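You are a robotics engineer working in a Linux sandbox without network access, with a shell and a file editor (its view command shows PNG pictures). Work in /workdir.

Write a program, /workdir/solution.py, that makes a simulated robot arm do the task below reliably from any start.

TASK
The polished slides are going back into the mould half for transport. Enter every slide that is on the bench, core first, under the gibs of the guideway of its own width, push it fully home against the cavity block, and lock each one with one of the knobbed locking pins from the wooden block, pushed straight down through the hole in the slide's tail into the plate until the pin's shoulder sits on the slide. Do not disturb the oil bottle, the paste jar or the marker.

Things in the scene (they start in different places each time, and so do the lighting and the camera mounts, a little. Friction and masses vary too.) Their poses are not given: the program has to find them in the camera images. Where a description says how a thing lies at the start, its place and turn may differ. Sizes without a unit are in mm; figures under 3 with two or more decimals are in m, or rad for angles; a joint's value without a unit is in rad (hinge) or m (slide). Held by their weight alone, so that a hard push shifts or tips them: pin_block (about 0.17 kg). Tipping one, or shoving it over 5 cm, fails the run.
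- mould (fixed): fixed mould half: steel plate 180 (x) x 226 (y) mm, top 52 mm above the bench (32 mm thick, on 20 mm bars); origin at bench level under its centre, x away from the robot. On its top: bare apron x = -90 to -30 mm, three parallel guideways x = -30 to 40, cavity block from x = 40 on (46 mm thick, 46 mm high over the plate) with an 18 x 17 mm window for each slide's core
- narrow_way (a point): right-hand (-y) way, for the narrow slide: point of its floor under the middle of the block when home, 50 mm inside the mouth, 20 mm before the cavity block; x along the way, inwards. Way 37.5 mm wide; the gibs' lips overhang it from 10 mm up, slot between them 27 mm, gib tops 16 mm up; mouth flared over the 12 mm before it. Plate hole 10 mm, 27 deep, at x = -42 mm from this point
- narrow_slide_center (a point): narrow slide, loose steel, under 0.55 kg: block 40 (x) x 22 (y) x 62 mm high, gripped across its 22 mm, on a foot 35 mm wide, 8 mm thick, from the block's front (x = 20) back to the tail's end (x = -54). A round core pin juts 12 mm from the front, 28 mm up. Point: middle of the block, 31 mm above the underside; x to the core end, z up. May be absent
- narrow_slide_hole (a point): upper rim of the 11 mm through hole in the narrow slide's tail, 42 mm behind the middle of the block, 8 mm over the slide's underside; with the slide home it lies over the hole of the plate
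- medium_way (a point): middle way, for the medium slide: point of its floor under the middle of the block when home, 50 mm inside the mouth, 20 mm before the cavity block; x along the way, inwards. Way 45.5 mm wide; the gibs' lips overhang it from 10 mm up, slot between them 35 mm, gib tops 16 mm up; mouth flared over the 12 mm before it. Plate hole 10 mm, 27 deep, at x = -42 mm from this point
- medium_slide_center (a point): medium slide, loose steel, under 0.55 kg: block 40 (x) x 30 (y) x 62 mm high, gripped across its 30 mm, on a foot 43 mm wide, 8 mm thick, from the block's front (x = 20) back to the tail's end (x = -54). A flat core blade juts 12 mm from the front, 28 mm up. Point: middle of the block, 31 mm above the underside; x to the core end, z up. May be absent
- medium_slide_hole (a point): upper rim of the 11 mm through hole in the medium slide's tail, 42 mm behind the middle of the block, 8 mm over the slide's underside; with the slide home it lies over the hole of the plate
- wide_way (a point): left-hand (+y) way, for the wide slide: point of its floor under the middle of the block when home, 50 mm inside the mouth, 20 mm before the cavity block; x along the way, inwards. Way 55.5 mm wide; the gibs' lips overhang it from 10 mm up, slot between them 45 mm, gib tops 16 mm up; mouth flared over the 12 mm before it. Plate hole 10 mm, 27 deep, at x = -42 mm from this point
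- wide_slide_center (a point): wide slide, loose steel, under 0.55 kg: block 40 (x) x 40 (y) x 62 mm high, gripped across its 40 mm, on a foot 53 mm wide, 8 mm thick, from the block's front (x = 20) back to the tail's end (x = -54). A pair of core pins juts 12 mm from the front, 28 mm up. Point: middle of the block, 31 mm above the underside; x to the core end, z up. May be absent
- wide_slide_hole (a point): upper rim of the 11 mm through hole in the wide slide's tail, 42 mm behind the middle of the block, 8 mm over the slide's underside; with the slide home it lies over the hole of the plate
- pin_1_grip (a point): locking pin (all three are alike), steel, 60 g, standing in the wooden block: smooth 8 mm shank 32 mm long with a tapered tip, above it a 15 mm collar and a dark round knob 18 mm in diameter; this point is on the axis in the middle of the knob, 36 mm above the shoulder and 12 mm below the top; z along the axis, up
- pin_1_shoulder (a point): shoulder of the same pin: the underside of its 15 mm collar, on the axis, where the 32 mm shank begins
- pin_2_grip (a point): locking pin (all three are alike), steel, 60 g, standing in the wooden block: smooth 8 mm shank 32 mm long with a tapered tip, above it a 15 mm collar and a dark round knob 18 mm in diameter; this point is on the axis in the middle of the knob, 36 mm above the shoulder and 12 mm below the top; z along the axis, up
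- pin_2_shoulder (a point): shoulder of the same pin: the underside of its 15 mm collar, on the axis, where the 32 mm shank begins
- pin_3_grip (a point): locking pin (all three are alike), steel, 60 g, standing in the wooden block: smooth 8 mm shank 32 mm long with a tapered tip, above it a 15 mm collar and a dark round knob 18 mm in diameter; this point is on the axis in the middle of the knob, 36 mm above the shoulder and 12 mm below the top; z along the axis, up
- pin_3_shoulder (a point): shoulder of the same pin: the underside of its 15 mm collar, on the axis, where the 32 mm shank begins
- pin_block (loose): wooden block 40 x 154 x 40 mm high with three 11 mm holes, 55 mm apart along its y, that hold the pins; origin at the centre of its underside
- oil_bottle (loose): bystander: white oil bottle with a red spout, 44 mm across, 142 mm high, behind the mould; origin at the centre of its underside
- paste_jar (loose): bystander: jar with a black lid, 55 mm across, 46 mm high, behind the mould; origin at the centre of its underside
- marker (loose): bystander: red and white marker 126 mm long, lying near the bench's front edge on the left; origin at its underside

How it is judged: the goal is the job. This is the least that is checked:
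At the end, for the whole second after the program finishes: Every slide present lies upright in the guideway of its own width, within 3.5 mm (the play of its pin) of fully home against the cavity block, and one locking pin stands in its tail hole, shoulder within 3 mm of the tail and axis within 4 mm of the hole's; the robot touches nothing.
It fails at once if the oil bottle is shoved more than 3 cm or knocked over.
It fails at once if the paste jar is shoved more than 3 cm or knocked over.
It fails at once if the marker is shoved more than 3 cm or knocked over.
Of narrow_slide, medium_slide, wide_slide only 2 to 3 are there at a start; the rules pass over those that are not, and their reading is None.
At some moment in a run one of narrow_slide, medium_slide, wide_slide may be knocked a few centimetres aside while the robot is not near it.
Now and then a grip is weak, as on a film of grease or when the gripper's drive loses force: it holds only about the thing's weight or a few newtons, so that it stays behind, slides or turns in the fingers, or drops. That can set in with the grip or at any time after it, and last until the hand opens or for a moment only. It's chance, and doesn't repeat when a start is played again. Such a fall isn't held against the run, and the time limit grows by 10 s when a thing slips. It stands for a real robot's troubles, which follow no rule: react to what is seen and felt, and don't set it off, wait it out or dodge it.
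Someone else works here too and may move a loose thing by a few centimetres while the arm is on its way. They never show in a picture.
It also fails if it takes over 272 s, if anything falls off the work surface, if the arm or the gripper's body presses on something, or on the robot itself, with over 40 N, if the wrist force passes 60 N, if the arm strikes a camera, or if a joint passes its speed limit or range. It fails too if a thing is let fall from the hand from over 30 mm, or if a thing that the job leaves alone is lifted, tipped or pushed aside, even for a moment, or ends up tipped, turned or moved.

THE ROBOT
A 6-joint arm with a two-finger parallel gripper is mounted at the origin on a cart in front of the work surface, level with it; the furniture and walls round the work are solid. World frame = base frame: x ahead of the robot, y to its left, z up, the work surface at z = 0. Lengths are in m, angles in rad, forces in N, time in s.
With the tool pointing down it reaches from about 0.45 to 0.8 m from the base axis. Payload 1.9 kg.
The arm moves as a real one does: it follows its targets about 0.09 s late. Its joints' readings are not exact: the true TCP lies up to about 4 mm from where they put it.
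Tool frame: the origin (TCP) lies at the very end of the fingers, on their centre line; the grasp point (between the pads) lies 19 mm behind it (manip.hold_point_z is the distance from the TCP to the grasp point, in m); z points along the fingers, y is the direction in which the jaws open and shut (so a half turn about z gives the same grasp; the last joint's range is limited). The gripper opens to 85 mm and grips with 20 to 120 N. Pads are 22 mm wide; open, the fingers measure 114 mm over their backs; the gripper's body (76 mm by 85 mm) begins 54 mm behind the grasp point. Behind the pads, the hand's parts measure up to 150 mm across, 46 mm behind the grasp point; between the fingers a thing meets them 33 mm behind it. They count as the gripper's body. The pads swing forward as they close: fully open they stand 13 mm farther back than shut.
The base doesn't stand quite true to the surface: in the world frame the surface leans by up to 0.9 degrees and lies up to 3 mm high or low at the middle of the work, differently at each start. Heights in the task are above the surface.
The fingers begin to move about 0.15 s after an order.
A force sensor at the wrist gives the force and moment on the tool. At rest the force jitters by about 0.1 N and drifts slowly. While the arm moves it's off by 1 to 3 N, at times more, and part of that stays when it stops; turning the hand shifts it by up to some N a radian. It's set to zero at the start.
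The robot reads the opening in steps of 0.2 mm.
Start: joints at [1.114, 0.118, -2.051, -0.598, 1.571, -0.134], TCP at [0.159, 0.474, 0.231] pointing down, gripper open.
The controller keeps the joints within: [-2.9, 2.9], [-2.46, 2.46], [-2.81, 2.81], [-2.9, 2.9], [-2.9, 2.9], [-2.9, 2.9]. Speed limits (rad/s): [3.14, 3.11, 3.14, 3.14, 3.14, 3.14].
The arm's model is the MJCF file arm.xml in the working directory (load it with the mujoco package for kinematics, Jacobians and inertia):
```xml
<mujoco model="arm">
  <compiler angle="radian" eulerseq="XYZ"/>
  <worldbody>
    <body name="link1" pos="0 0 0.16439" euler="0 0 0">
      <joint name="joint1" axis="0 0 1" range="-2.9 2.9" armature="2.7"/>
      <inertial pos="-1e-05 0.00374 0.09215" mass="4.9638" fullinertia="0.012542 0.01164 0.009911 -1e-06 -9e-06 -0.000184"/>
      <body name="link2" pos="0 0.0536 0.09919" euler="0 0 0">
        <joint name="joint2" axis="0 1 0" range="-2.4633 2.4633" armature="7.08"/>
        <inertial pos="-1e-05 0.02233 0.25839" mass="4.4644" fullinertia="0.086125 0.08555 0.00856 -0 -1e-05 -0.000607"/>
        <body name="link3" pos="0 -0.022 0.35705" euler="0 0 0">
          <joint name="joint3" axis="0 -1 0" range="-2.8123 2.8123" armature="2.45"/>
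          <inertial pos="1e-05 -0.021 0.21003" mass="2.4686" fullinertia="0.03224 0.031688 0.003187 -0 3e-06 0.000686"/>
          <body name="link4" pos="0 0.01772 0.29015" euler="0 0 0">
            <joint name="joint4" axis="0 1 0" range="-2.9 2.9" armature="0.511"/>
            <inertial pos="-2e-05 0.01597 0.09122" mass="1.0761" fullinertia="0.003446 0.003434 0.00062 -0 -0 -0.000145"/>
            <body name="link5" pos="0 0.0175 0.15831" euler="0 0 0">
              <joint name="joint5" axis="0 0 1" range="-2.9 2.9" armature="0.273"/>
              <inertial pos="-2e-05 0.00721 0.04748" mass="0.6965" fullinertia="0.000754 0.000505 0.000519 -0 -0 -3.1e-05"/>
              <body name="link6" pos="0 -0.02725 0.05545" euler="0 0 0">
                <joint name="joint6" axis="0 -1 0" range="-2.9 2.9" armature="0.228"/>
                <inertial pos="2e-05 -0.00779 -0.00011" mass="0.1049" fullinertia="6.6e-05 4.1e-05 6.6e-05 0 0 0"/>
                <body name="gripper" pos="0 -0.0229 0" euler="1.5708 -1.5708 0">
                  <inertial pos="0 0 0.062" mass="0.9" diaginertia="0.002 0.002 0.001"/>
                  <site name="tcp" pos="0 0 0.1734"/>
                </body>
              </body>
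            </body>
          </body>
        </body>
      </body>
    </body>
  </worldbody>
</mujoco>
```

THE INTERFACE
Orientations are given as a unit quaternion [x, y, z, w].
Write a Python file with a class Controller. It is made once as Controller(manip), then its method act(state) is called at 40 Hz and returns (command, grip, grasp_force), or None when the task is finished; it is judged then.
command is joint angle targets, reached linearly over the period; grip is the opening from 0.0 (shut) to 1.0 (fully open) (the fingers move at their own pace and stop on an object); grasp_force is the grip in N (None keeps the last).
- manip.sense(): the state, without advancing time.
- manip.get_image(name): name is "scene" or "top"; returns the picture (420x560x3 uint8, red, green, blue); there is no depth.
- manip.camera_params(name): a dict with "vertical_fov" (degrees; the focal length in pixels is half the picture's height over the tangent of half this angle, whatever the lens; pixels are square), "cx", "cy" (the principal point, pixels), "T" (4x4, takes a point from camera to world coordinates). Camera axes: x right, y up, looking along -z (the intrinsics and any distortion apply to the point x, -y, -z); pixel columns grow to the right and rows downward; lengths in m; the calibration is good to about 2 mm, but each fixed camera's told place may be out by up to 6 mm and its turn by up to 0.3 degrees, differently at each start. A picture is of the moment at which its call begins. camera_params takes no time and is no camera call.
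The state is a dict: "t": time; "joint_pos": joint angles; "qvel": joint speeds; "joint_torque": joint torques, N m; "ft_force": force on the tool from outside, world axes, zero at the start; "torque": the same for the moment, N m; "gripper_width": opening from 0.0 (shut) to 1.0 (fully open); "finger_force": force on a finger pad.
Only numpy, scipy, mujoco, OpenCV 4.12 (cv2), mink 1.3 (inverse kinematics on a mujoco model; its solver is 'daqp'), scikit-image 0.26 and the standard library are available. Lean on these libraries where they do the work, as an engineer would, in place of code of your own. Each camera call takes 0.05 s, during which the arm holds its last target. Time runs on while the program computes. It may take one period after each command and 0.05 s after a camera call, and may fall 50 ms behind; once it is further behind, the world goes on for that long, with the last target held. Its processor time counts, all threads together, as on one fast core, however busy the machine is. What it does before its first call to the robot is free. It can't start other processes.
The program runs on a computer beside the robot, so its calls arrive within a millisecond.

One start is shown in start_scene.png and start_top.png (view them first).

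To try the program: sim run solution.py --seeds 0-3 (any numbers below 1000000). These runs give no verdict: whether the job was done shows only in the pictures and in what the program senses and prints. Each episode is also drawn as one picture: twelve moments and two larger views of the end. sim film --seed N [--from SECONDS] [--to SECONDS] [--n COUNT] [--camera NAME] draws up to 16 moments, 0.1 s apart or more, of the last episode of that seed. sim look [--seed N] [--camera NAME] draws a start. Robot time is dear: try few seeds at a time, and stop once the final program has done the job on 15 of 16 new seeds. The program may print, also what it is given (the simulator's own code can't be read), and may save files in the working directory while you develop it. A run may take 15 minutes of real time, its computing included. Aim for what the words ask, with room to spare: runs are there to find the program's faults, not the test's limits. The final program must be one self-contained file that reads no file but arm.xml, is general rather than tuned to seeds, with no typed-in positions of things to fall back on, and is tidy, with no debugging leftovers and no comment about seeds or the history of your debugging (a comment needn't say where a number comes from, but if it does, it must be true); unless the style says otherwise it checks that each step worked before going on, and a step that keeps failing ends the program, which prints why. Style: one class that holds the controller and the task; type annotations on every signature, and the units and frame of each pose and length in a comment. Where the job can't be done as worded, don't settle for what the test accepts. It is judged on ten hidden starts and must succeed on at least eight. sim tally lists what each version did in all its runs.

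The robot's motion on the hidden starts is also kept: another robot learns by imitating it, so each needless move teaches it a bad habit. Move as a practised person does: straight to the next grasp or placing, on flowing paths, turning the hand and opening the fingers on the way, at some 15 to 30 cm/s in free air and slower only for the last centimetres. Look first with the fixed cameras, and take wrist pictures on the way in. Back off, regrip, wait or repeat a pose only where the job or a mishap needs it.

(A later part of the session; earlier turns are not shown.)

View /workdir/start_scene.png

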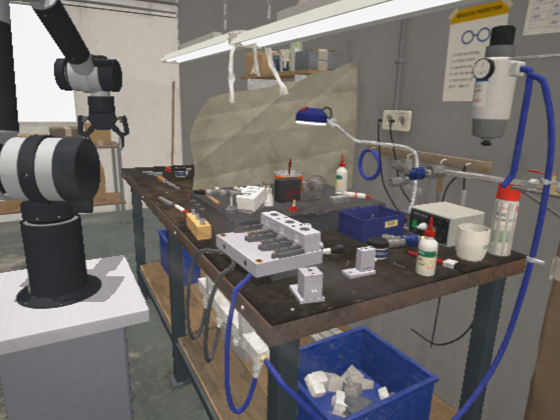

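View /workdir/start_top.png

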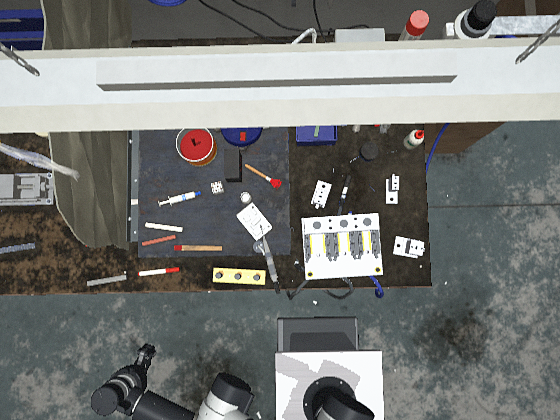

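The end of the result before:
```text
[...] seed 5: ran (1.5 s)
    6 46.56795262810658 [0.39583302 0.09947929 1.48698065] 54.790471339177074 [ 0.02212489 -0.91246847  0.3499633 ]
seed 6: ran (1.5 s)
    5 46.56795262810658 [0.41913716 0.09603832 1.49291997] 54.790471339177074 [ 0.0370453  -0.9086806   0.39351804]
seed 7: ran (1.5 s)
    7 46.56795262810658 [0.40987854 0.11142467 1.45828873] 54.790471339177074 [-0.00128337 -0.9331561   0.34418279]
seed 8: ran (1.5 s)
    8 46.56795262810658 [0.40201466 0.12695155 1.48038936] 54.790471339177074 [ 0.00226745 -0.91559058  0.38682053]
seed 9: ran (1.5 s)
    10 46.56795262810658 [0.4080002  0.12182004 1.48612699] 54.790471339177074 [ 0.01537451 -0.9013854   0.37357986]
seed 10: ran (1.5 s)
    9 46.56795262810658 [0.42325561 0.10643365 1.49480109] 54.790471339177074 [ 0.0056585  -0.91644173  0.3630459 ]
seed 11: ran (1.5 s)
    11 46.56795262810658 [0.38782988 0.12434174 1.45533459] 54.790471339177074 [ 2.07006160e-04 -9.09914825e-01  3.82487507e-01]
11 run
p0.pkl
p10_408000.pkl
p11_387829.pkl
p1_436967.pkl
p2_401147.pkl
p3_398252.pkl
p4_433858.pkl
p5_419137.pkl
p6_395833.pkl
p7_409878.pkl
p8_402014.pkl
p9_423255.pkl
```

```bash
cd /workdir; cat > dev/common.py <<'E'
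import numpy as np, cv2, pickle, glob, re
def load():
    fs=sorted(glob.glob('/workdir/data/p*.pkl'),key=lambda f:int(re.search(r'/p(\d+)',f).group(1)))
    return [pickle.load(open(f,'rb')) for f in fs]
def proj(p,X):
    f=210/np.tan(np.radians(p['vertical_fov'])/2)
    c=(X-p['T'][:3,3])@p['T'][:3,:3]
    return np.stack([p['cx']+f*c[...,0]/-c[...,2],p['cy']-f*c[...,1]/-c[...,2]],-1)
def rect(im,p,z,x0,x1,y0,y1,res):
    xs=np.arange(x1,x0,-res); ys=np.arange(y1,y0,-res)
    X=np.stack(np.broadcast_arrays(xs[:,None],ys[None,:],z),-1)
    uv=proj(p,X).astype(np.float32)
    return cv2.remap(im,uv[...,0],uv[...,1],cv2.INTER_CUBIC)
E
cat > /tmp/a.py <<'E'
import sys; sys.path.insert(0,'/workdir/dev')
from common import *
D=load()
ims=[]
for d in D:
    r=rect(d['top'][0],d['top_p'],0,.35,.9,-.35,.45,.0015).copy()
    for x in np.arange(.4,.9,.1): r[int((.9-x)/.0015),::4]=(0,255,0)
    for y in np.arange(-.3,.45,.1): r[::4,int((.45-y)/.0015)]=(0,255,0)
    ims.append(r)
cv2.imwrite('/tmp/m.png',np.vstack([np.hstack(ims[i:i+3]) for i in (0,3,6,9)])[:,:,::-1])
ims=[cv2.resize(d['scene'][0][180:320,170:440],None,fx=2,fy=2,interpolation=cv2.INTER_CUBIC) for d in D]
cv2.imwrite('/tmp/z.png',np.vstack([np.hstack(ims[i:i+3]) for i in (0,3,6,9)])[:,:,::-1])
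E
python /tmp/a.py
```

View /tmp/m.png

View /tmp/z.png

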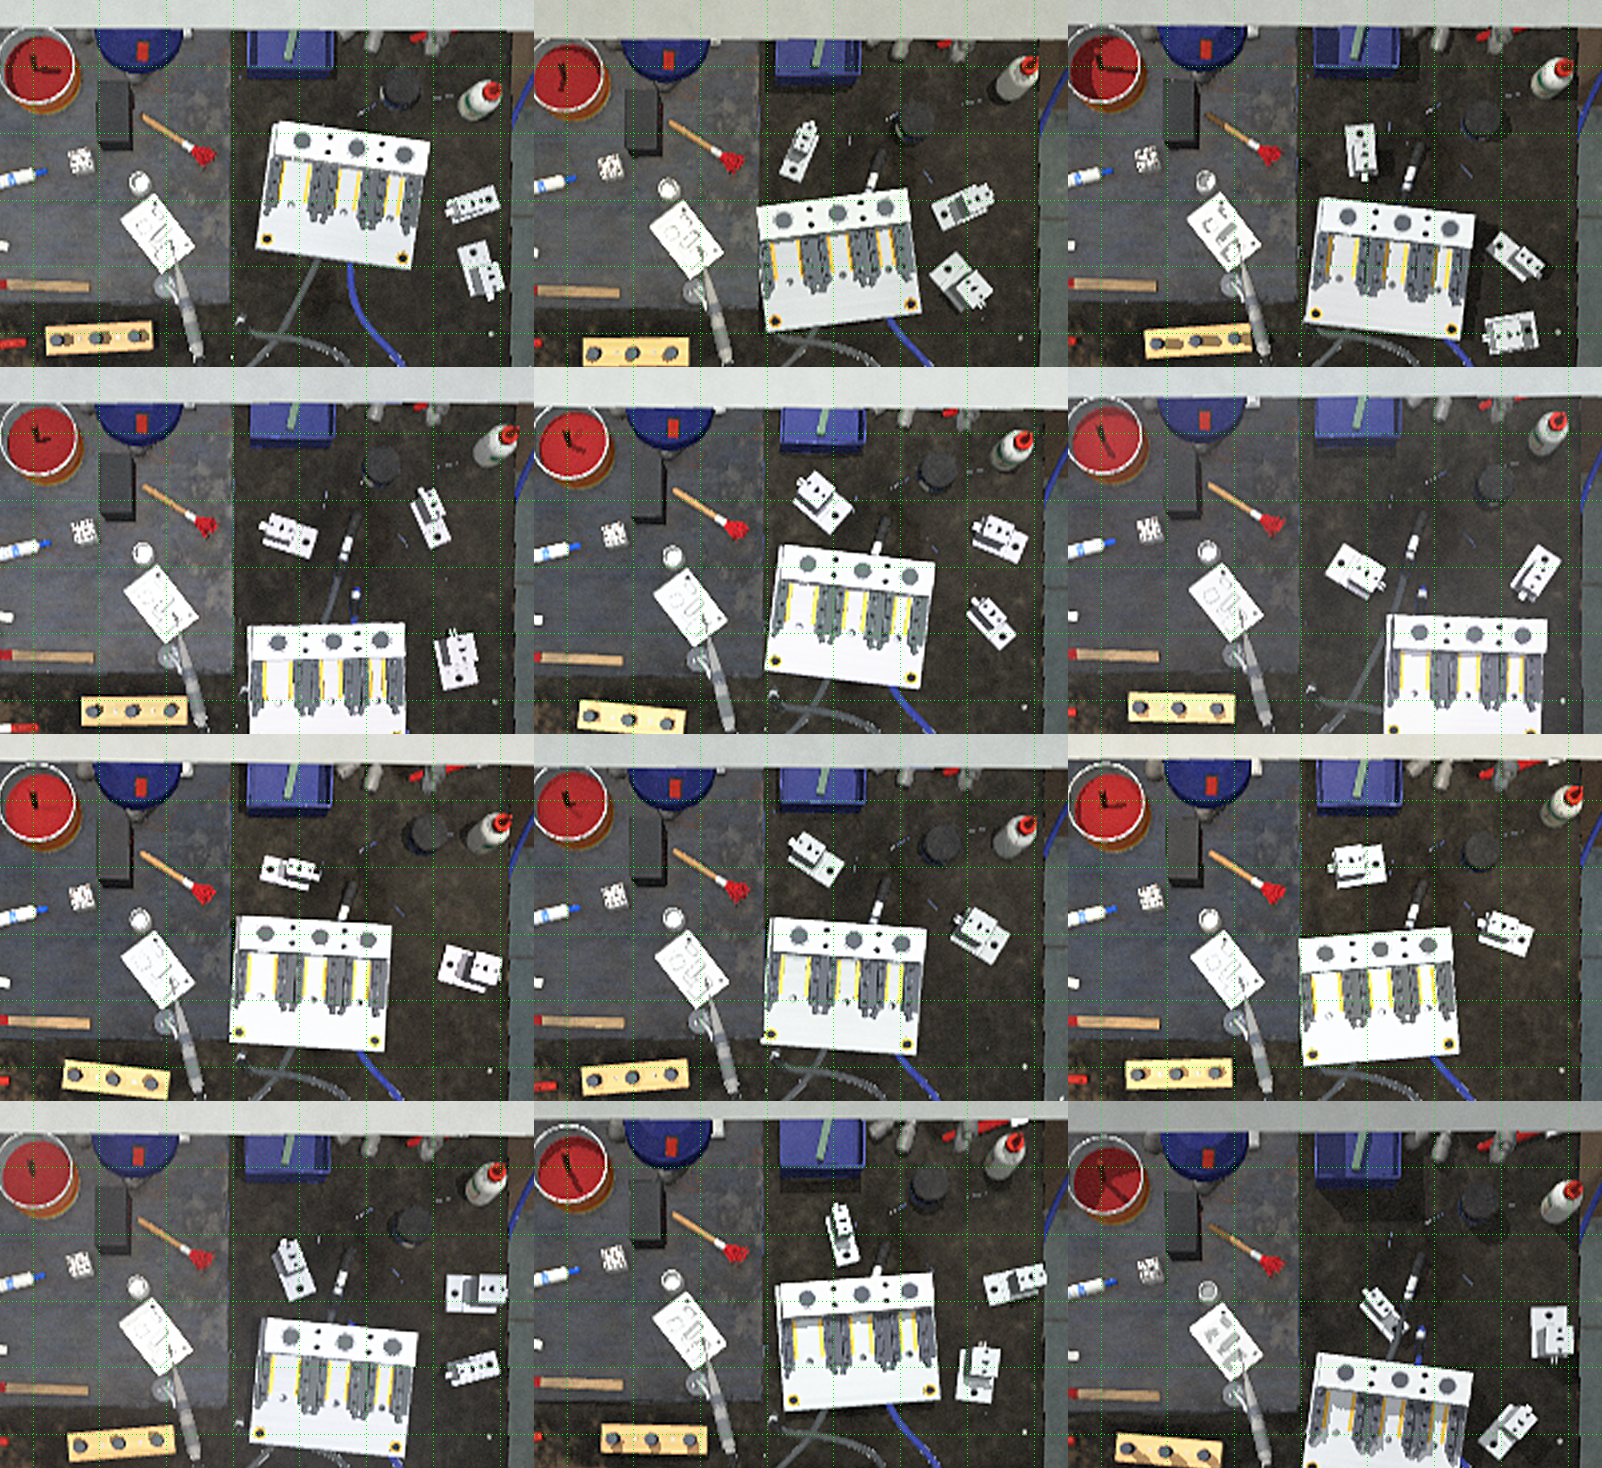

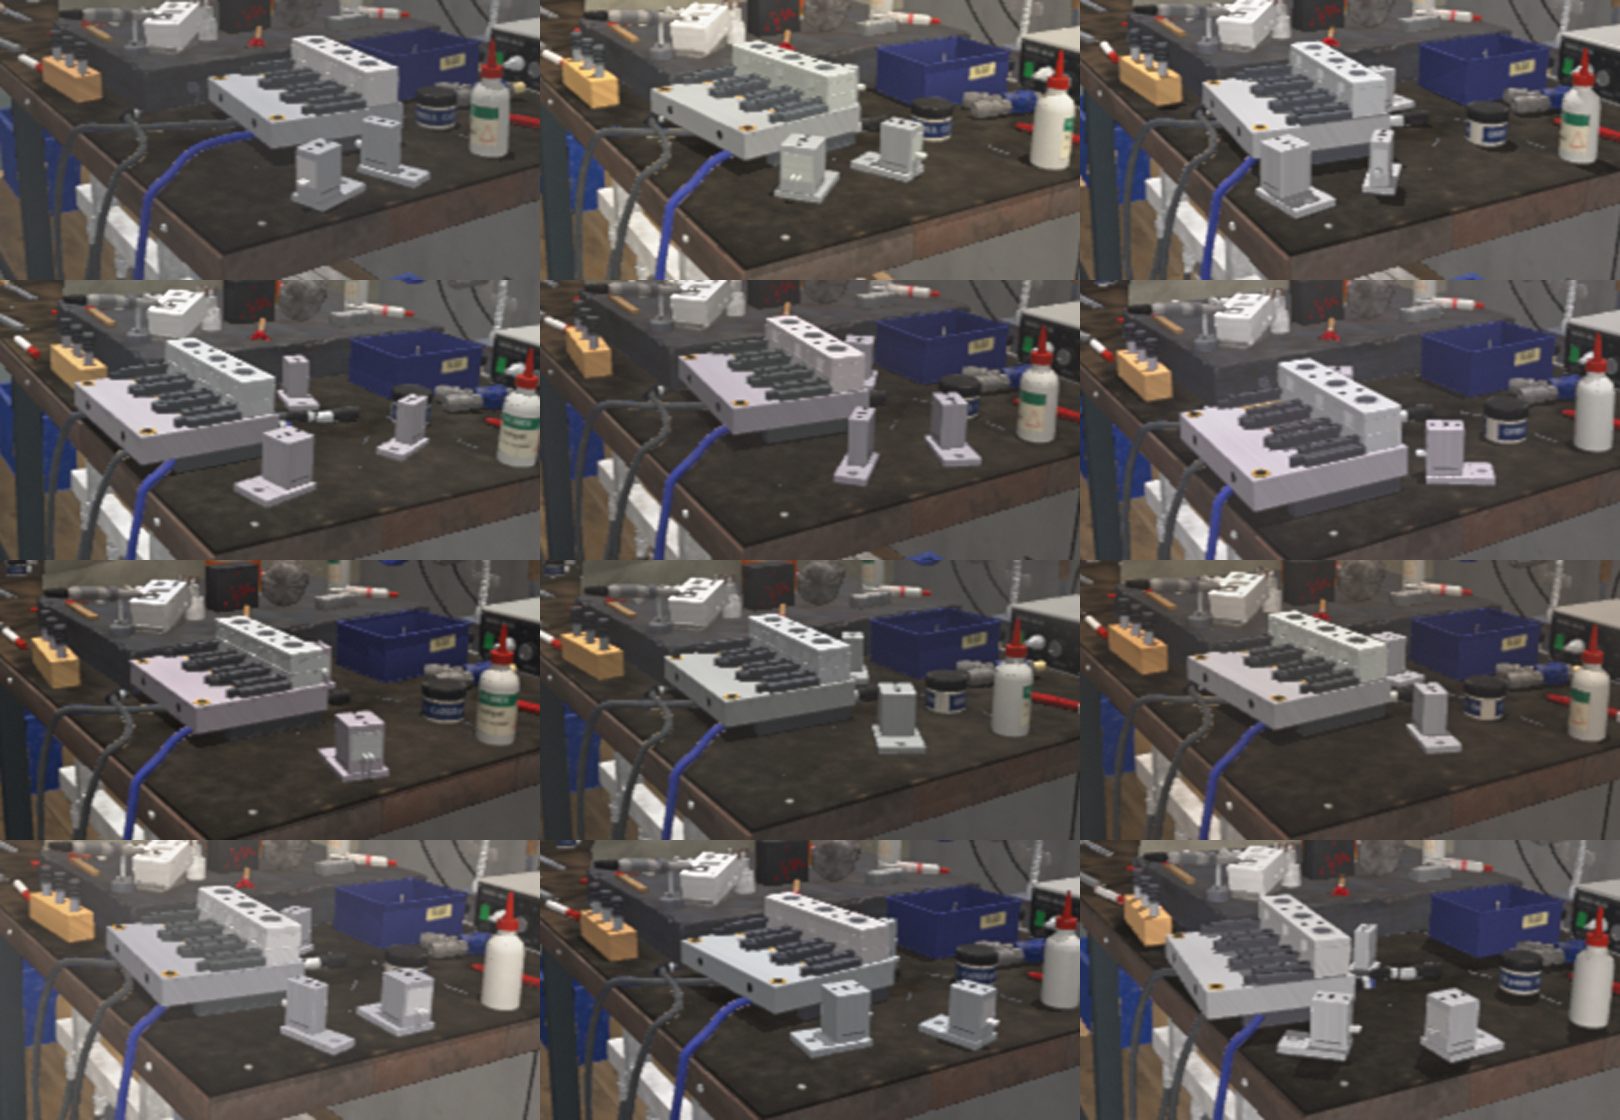

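```bash
cd /workdir; cat > /tmp/b.py <<'E'
import sys,time; sys.path.insert(0,'/workdir/dev')
from common import *
from scipy.optimize import least_squares
D=load()
def box(x0,x1,y0,y1,z0,z1):
    return [[(x0,y0,z1),(x1,y0,z1),(x1,y1,z1),(x0,y1,z1)],
     [(x0,y0,z0),(x1,y0,z0),(x1,y0,z1),(x0,y0,z1)],[(x1,y0,z0),(x1,y1,z0),(x1,y1,z1),(x1,y0,z1)],
     [(x1,y1,z0),(x0,y1,z0),(x0,y1,z1),(x1,y1,z1)],[(x0,y1,z0),(x0,y0,z0),(x0,y0,z1),(x0,y1,z1)]]
def tf(P,q):
    c,s=np.cos(q[2]),np.sin(q[2]); return P@np.array([[c,s,0],[-s,c,0],[0,0,1]])+[q[0],q[1],q[3] if len(q)>3 else 0]
def alpha(p,F,pix):
    uv=proj(p,F); e=np.roll(uv,-1,1)-uv; e/=np.linalg.norm(e,axis=-1,keepdims=True)+1e-9
    n=np.stack([e[...,1],-e[...,0]],-1); c=np.concatenate([n,.5-(n*uv).sum(-1,keepdims=True)],-1).astype(np.float32)
    cov=np.clip(c@pix,0,1).prod(1); return np.diff(np.minimum(np.cumsum(cov,0),1),axis=0,prepend=0)
M=np.array(box(40,86,-110,110,52,98)+[box(-32,40,a,b,52,68)[0] for a,b in((-110,-90),(-62,-26),(10,46),(91,110))]+box(-90,90,-113,113,20,52))*1e-3
out=[];acc={}
for d in D:
    p=d['top_p']; g=d['top'][0].mean(2).astype(np.float32)
    r=rect(g,p,.06,.25,.8,-.35,.15,.002)
    m=cv2.morphologyEx((r>130).astype(np.uint8),cv2.MORPH_CLOSE,np.ones((5,5)))
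    n,l,s,c=cv2.connectedComponentsWithStats(m); k=1+np.argmax(s[1:,4])
    (u,v),(w,h),a=cv2.minAreaRect(cv2.findNonZero((l==k).astype(np.uint8)))
    q=np.array([.8-v*.002,.15-u*.002,-np.radians((a+45)%90-45)])
    uv=proj(p,tf(M,q)).reshape(-1,2); lo=uv.min(0).astype(int)-4; hi=uv.max(0).astype(int)+5
    V,U=np.mgrid[lo[1]:hi[1],lo[0]:hi[0]]; pix=np.stack([U.ravel(),V.ravel(),np.ones(U.size)]).astype(np.float32); y=g[V,U].ravel()
    def res(q):
        A=alpha(p,tf(M,q),pix); A=np.vstack([A,1-A.sum(0)]); c=np.linalg.solve(A@A.T+1e-3*np.eye(len(A)),A@y); return (c@A-y).astype(float)
    s=least_squares(lambda z:res(q+(z-1)*[.01,.01,.1]),np.ones(3),diff_step=.02,loss='soft_l1',f_scale=20); q=q+(s.x-1)*[.01,.01,.1]
    print(q.round(4),np.degrees(q[2]).round(1)); out.append(q)
    for z in (.052,.068,.098):
        X=np.stack(np.broadcast_arrays(np.arange(.1,-.1,-.00025)[:,None],np.arange(.125,-.125,-.00025)[None,:],z),-1)
        uv=proj(p,tf(X,q)).astype(np.float32)
        acc.setdefault(z,[]).append(cv2.remap(d['top'][0],uv[...,0],uv[...,1],cv2.INTER_CUBIC))
ims=[]
for z in (.052,.068):
    a=np.mean(acc[z],0).astype(np.uint8); np.save('/tmp/avg%d.npy'%round(z*1000),a)
    a[::40,::8]=(255,0,0); a[::8,20::40]=(255,0,0); ims.append(a)
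np.save('/tmp/avg98.npy',np.mean(acc[.098],0))
cv2.imwrite('/tmp/m.png',np.vstack(ims)[:,:,::-1])
for z,x0,x1 in((68,-15,25),(52,-28,-16),(98,58,68)):
    a=np.load('/tmp/avg%d.npy'%z).astype(float); pr=a[int((100-x1)*4):int((100-x0)*4),:,0].mean(0)
    k=np.where(np.diff(pr>165))[0]; print(z,125-(k+.5)/4)
E
python /tmp/b.py
```

View /tmp/m.png

```text
[ 0.5996 -0.0547 -0.1377] -7.9
[0.5066 0.0025 0.1297] 7.4
[ 0.4931 -0.0269 -0.1138] -6.5
[ 0.4196 -0.0332  0.028 ] 1.6
[ 0.5219 -0.0163 -0.1212] -6.9
[ 0.4303 -0.133  -0.0292] -1.7
[ 0.5204 -0.01   -0.0633] -3.6
[ 0.5169 -0.0074 -0.0741] -4.2
[ 0.5026 -0.006   0.0788] 4.5
[ 0.4687 -0.0419 -0.0961] -5.5
[ 0.5329 -0.0281  0.0786] 4.5
[ 0.414  -0.0207 -0.1297] -7.4
68 [112.125 109.125  92.375  48.125  10.625 -22.875 -60.125 -85.375]
52 [111.625 108.125  91.375  67.375  67.125  47.125   8.875  -6.875 -10.875
 -24.625 -62.625 -73.125 -77.875 -87.875]
98 [ 111.875  107.875  105.875   80.875   58.125    3.875  -18.875  -62.875
  -86.125 -107.625]
```

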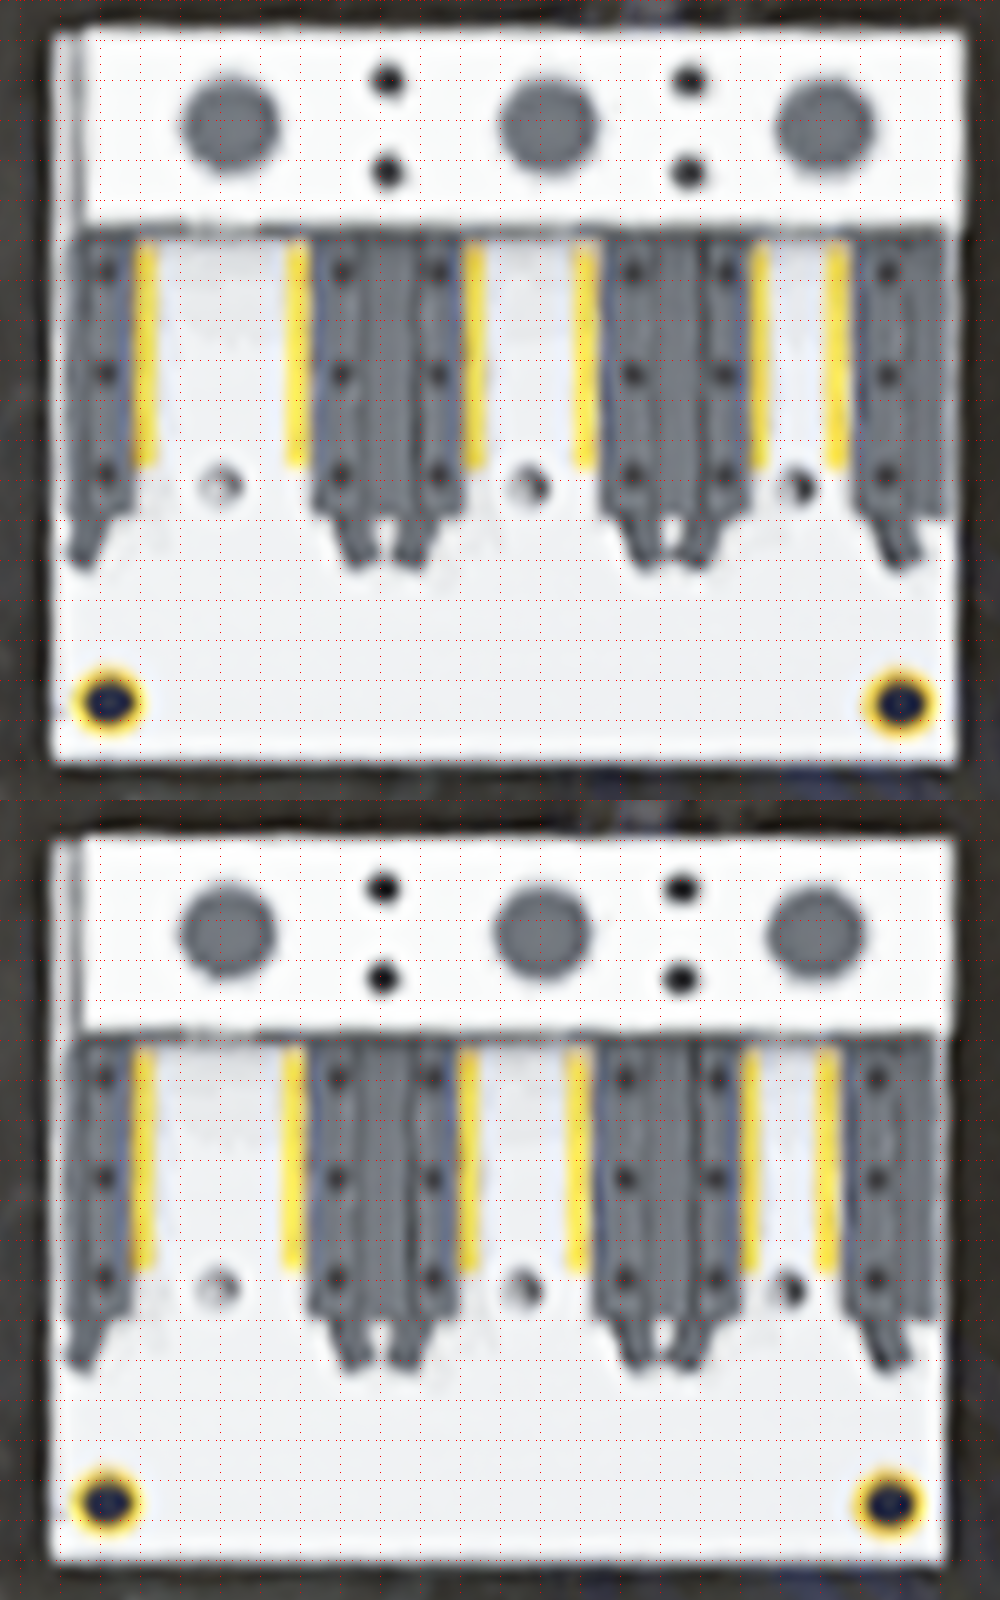

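```bash
cd /workdir; cat > /tmp/k.py <<'E'
import sys; sys.path.insert(0,'/workdir/dev')
from common import *
import mujoco
m=mujoco.MjModel.from_xml_path('arm.xml'); d=mujoco.MjData(m)
for q in ([1.114, 0.118, -2.051, -0.598, 1.571, -0.134],[0, 0.118, -2.051, -0.598, 1.571, 0],[0, 0.118, -2.051, -0.598, 1.571, 0.5]):
    d.qpos[:]=q; mujoco.mj_kinematics(m,d); print(d.site_xpos[0].round(3), d.site_xmat[0].reshape(3,3).round(2)); print(d.xpos.round(3))
D=load()
ims=[]
for i in (0,2):
    dd=D[i]
    t=cv2.resize(dd['top'][0][180:310,190:320],None,fx=6,fy=6,interpolation=cv2.INTER_CUBIC)
    s=cv2.resize(dd['scene'][0][140:270,160:290],None,fx=6,fy=6,interpolation=cv2.INTER_CUBIC)
    s=(255*(s/255.)**.6).astype(np.uint8)
    ims.append(np.hstack([t,s]))
cv2.imwrite('/tmp/m.png',np.vstack(ims)[:,:,::-1])
E
python /tmp/k.py
```

View /tmp/m.png

```text
[0.159 0.474 0.231] [[ 0.32  0.95 -0.  ]
 [ 0.95 -0.32 -0.  ]
 [-0.   -0.   -1.  ]]
[[ 0.     0.     0.   ]
 [ 0.     0.     0.164]
 [-0.048  0.024  0.264]
 [-0.01   0.052  0.618]
 [ 0.08   0.275  0.455]
 [ 0.134  0.424  0.455]
 [ 0.159  0.474  0.427]
 [ 0.159  0.474  0.405]]
[0.496 0.067 0.231] [[ 1. -0. -0.]
 [-0. -1.  0.]
 [-0. -0. -1.]]
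[[0.    0.    0.   ]
 [0.    0.    0.164]
 [0.    0.054 0.264]
 [0.042 0.032 0.618]
 [0.282 0.049 0.455]
 [0.44  0.067 0.455]
 [0.496 0.067 0.427]
 [0.496 0.067 0.405]]
[0.496 0.067 0.231] [[ 0.88 -0.48 -0.  ]
 [-0.48 -0.88  0.  ]
 [-0.   -0.   -1.  ]]
[[0.    0.    0.   ]
 [0.    0.    0.164]
 [0.    0.054 0.264]
 [0.042 0.032 0.618]
 [0.282 0.049 0.455]
 [0.44  0.067 0.455]
 [0.496 0.067 0.427]
 [0.496 0.067 0.405]]
```

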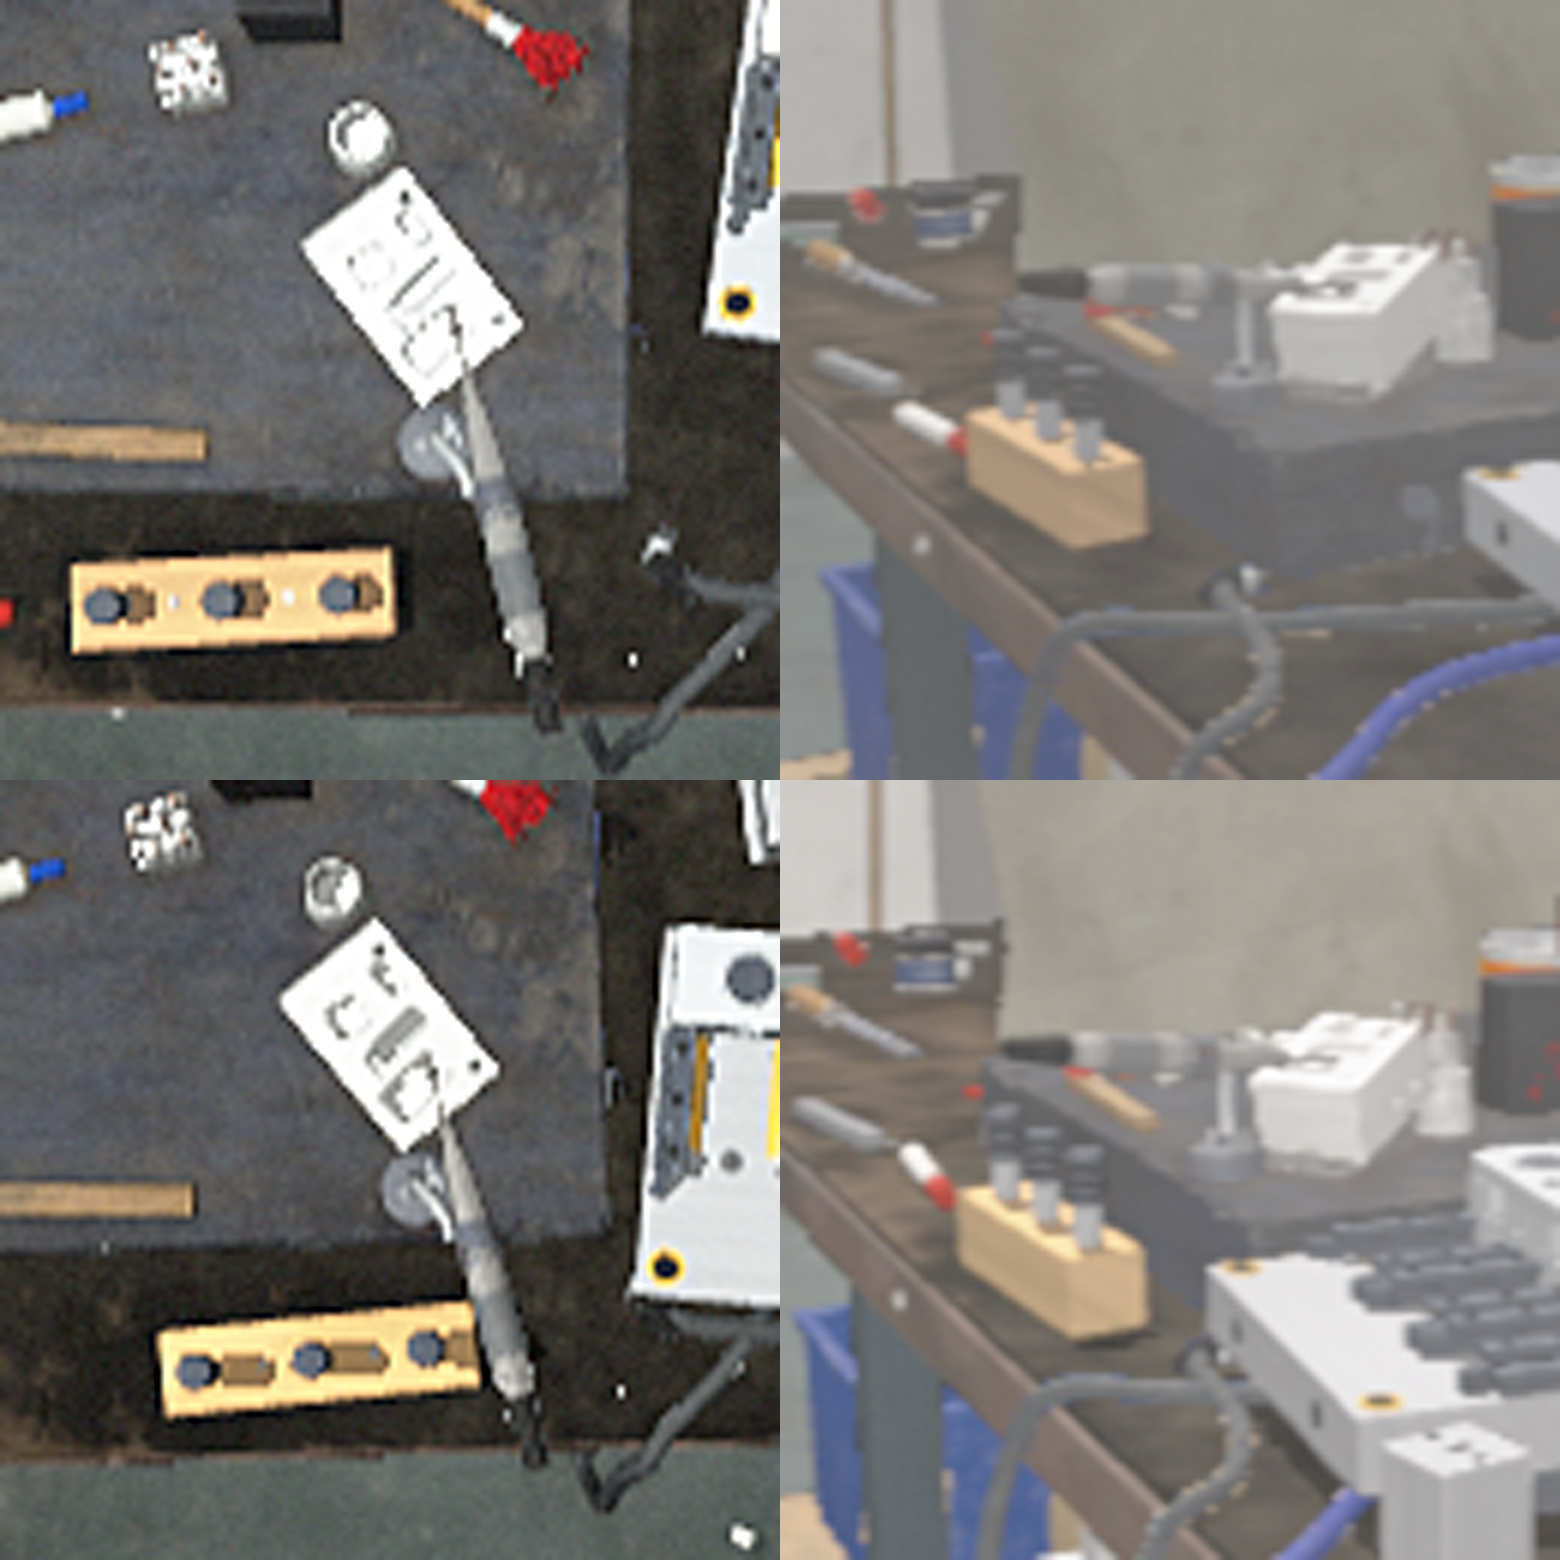

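```bash
cd /workdir; cat > dev/p1.py <<'E'
import numpy as np, cv2, time
from scipy.spatial.transform import Rotation
from common import *
TOP,SIDE,DARK=0,1,2
def prism(outline,z0,z1,tone=TOP,side=SIDE):
    o=np.array(outline,float); n=len(o)
    lid=[np.c_[o[[i,i+1,n-2-i,n-1-i]],np.full(4,z1)] for i in range(n//2-1)]
    parts=[(tone,lid)]
    if z1>z0:
        for a,b in zip(o,np.roll(o,-1,0)): parts.append((side,[np.array([[*a,z0],[*b,z0],[*b,z1],[*a,z1]])]))
    return parts
def rectg(x0,x1,y0,y1): return [(x0,y0),(x1,y0),(x1,y1),(x0,y1)]
def disc(x,y,d,n=4):
    a=2*np.pi*(np.arange(n)+.5)/n; r=d/2*np.sqrt(2*np.pi/n/np.sin(2*np.pi/n))
    return np.c_[x+r*np.cos(a),y+r*np.sin(a)]
def model(parts):
    F=np.array([f for _,fs in parts for f in fs])*1e-3
    G=np.zeros((len(parts),len(F)),np.float32); k=0
    for i,(_,fs) in enumerate(parts): G[i,k:k+len(fs)]=1; k+=len(fs)
    return F,G,np.array([t for t,_ in parts])
def slide(w,dec=True):
    f=w/2+6.5; core={22:4,30:6,40:9}[w]
    return model(prism(rectg(-20,20,-w/2,w/2),8,62)+prism(disc(-42,0,11),8,8,DARK)+prism(rectg(20,32,-core,core),31,31)+prism(rectg(-54,20,-f,f),0,8))
def tf(P,q):
    c,s=np.cos(q[3]),np.sin(q[3]); return P@np.array([[c,s,0],[-s,c,0],[0,0,1]])+q[:3]
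def alpha(p,M,q,pix):
    uv=proj(p,tf(M[0],q)); e=np.roll(uv,-1,1)-uv
    front=(e[:,0,0]*e[:,1,1]-e[:,0,1]*e[:,1,0])<0
    uv,e=uv[front],e[front]
    e/=np.linalg.norm(e,axis=-1,keepdims=True)+1e-9
    n=np.stack([e[...,1],-e[...,0]],-1); c=np.concatenate([n,.5-(n*uv).sum(-1,keepdims=True)],-1).astype(np.float32)
    h=np.clip(c@pix,0,1); cov=np.maximum(h[:,0]+h[:,2]-1,0)*np.maximum(h[:,1]+h[:,3]-1,0)
    return M[1][:,front]@np.diff(np.minimum(np.cumsum(cov,0),1),axis=0,prepend=np.float32(0))
def window(p,M,q,pad):
    uv=proj(p,tf(M[0],q)).reshape(-1,2); lo=uv.min(0).astype(int)-pad; hi=uv.max(0).astype(int)+pad+2
    V,U=np.mgrid[lo[1]:hi[1],lo[0]:hi[0]]; return U,V,np.stack([U.ravel(),V.ravel(),np.ones(U.size)]).astype(np.float32)
def refine(p,M,q,g,bg,it=6):
    U,V,pix=window(p,M,q,4); y=g[V,U].ravel()
    w=np.ones_like(y); q=q.copy(); steps=np.diag([4e-4,4e-4,0,.01])[[0,1,3]]
    for _ in range(it):
        A=alpha(p,M,q,pix); Aw=A*w; c=np.linalg.solve(Aw@A.T+.05*np.eye(len(A)),Aw@(y-bg)); r=y-bg-c@A
        J=np.array([c@(alpha(p,M,q+s,pix)-A) for s in steps]); B=np.vstack([J,A]); Bw=B*w
        dz=np.linalg.solve(Bw@B.T+.05*np.eye(len(B)),Bw@r)[:3]; q+=dz@steps
        w=1/(1+(r/50)**2)
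    return q,np.log1p((r/50)**2).sum()-np.log1p(((y-bg)/50)**2).sum(),1-(r@r)/((y-bg)@(y-bg))
if __name__=='__main__':
    D=load(); acc={}
    Ms={w:slide(w) for w in(22,30,40)}
    for d in D:
        p=d['top_p']; g=d['top'][0].min(2).astype(np.float32)
        r=rect(g,p,.03,.3,.8,-.35,.1,.002)
        n,l,s,c=cv2.connectedComponentsWithStats(cv2.morphologyEx((r>130).astype(np.uint8),cv2.MORPH_CLOSE,np.ones((3,3))))
        for k in range(1,n):
            if not 450<s[k,4]<1500: continue
            t=time.time(); best=[]
            for w in Ms:
                rs=[refine(p,Ms[w],np.array([.8-c[k,1]*.002+.012*np.cos(a),.1-c[k,0]*.002+.012*np.sin(a),0,a]),g,35,8) for a in np.arange(0,6.28,.4)]
                best.append((w,)+min(rs,key=lambda x:x[1]))
            w,q,sc,R=min(best,key=lambda x:x[2]); print(w,q.round(3),[round(b[2]) for b in best],round(R,2),round(time.time()-t,2))
            if R<.8: continue
            for z in (.008,.031,.062):
                X=np.stack(np.broadcast_arrays(np.arange(.045,-.065,-.00025)[:,None],np.arange(.04,-.04,-.00025)[None,:],z),-1)
                uv=proj(p,tf(X,q)).astype(np.float32)
                acc.setdefault((w,z),[]).append(cv2.remap(d['top'][0],uv[...,0],uv[...,1],cv2.INTER_CUBIC))
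        print()
    rows=[]
    for z in (.008,.031,.062):
        a=[np.mean(acc[w,z],0).astype(np.uint8) for w in Ms]
        for x in a: x[20::40,::8]=(255,0,0); x[::8,::40]=(255,0,0)
        rows.append(np.hstack(a))
    cv2.imwrite('/tmp/m.png',np.vstack(rows)[:,:,::-1])
E
cd dev; OMP_NUM_THREADS=1 OPENBLAS_NUM_THREADS=1 python p1.py
```

View /tmp/m.png

```text
22 [ 0.588 -0.241  0.     1.906] [-607, -473, -397] 0.89 0.32
30 [ 0.482 -0.269  0.     3.42 ] [-717, -946, -591] 0.95 0.32

22 [0.683 0.046 0.    5.891] [-558, -350, -246] 0.89 0.31
30 [ 0.595 -0.201  0.     5.148] [-530, -721, -512] 0.89 0.32
40 [ 0.467 -0.195  0.     3.894] [-660, -703, -891] 0.79 0.33

30 [0.657 0.01  0.    3.218] [-560, -679, -468] 0.91 0.31
22 [ 0.505 -0.227  0.     4.001] [-645, -377, -298] 0.91 0.34
40 [ 0.399 -0.197  0.     1.728] [-500, -609, -804] 0.9 0.32

22 [ 0.683 -0.187  0.     0.422] [-697, -409, -278] 0.93 0.33
30 [0.649 0.032 0.    1.268] [-690, -883, -614] 0.95 0.32
40 [ 0.474 -0.228  0.     0.19 ] [-679, -812, -1075] 0.94 0.34

40 [0.704 0.03  0.    0.858] [-636, -821, -1120] 0.92 0.33
30 [ 0.647 -0.231  0.     1.177] [-626, -836, -547] 0.92 0.33
22 [ 0.527 -0.222  0.     0.747] [-712, -431, -314] 0.93 0.34

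40 [0.584 0.007 0.    4.132] [-707, -816, -1078] 0.91 0.31
30 [ 0.577 -0.239  0.     2.532] [-601, -804, -623] 0.89 0.33

22 [0.687 0.005 0.    4.471] [-651, -438, -249] 0.91 0.33
40 [ 0.543 -0.262  0.     4.428] [-552, -752, -1046] 0.92 0.32

30 [0.717 0.041 0.    0.995] [-597, -867, -535] 0.94 0.32
40 [ 0.604 -0.202  0.     1.033] [-586, -712, -991] 0.93 0.33

40 [0.699 0.031 0.    1.714] [-626, -808, -1076] 0.95 0.32
30 [ 0.604 -0.189  0.     1.246] [-680, -887, -635] 0.94 0.32

30 [0.657 0.017 0.    0.375] [-580, -767, -491] 0.91 0.33
40 [ 0.604 -0.248  0.     4.681] [-275, -350, -395] 0.44 0.32
22 [ 0.495 -0.242  0.     1.805] [-558, -429, -377] 0.87 0.34

22 [ 0.708 -0.007  0.     0.261] [-554, -264, -209] 0.81 0.32
30 [ 0.627 -0.278  0.     4.947] [-551, -801, -546] 0.9 0.33
40 [ 0.504 -0.212  0.    -0.098] [-540, -700, -943] 0.91 0.34

22 [ 0.589 -0.011  0.     0.732] [-466, -311, -238] 0.72 0.33
40 [ 0.537 -0.269  0.     3.157] [-672, -899, -1081] 0.93 0.35
30 [ 0.417 -0.214  0.     5.573] [-679, -853, -588] 0.9 0.35
```

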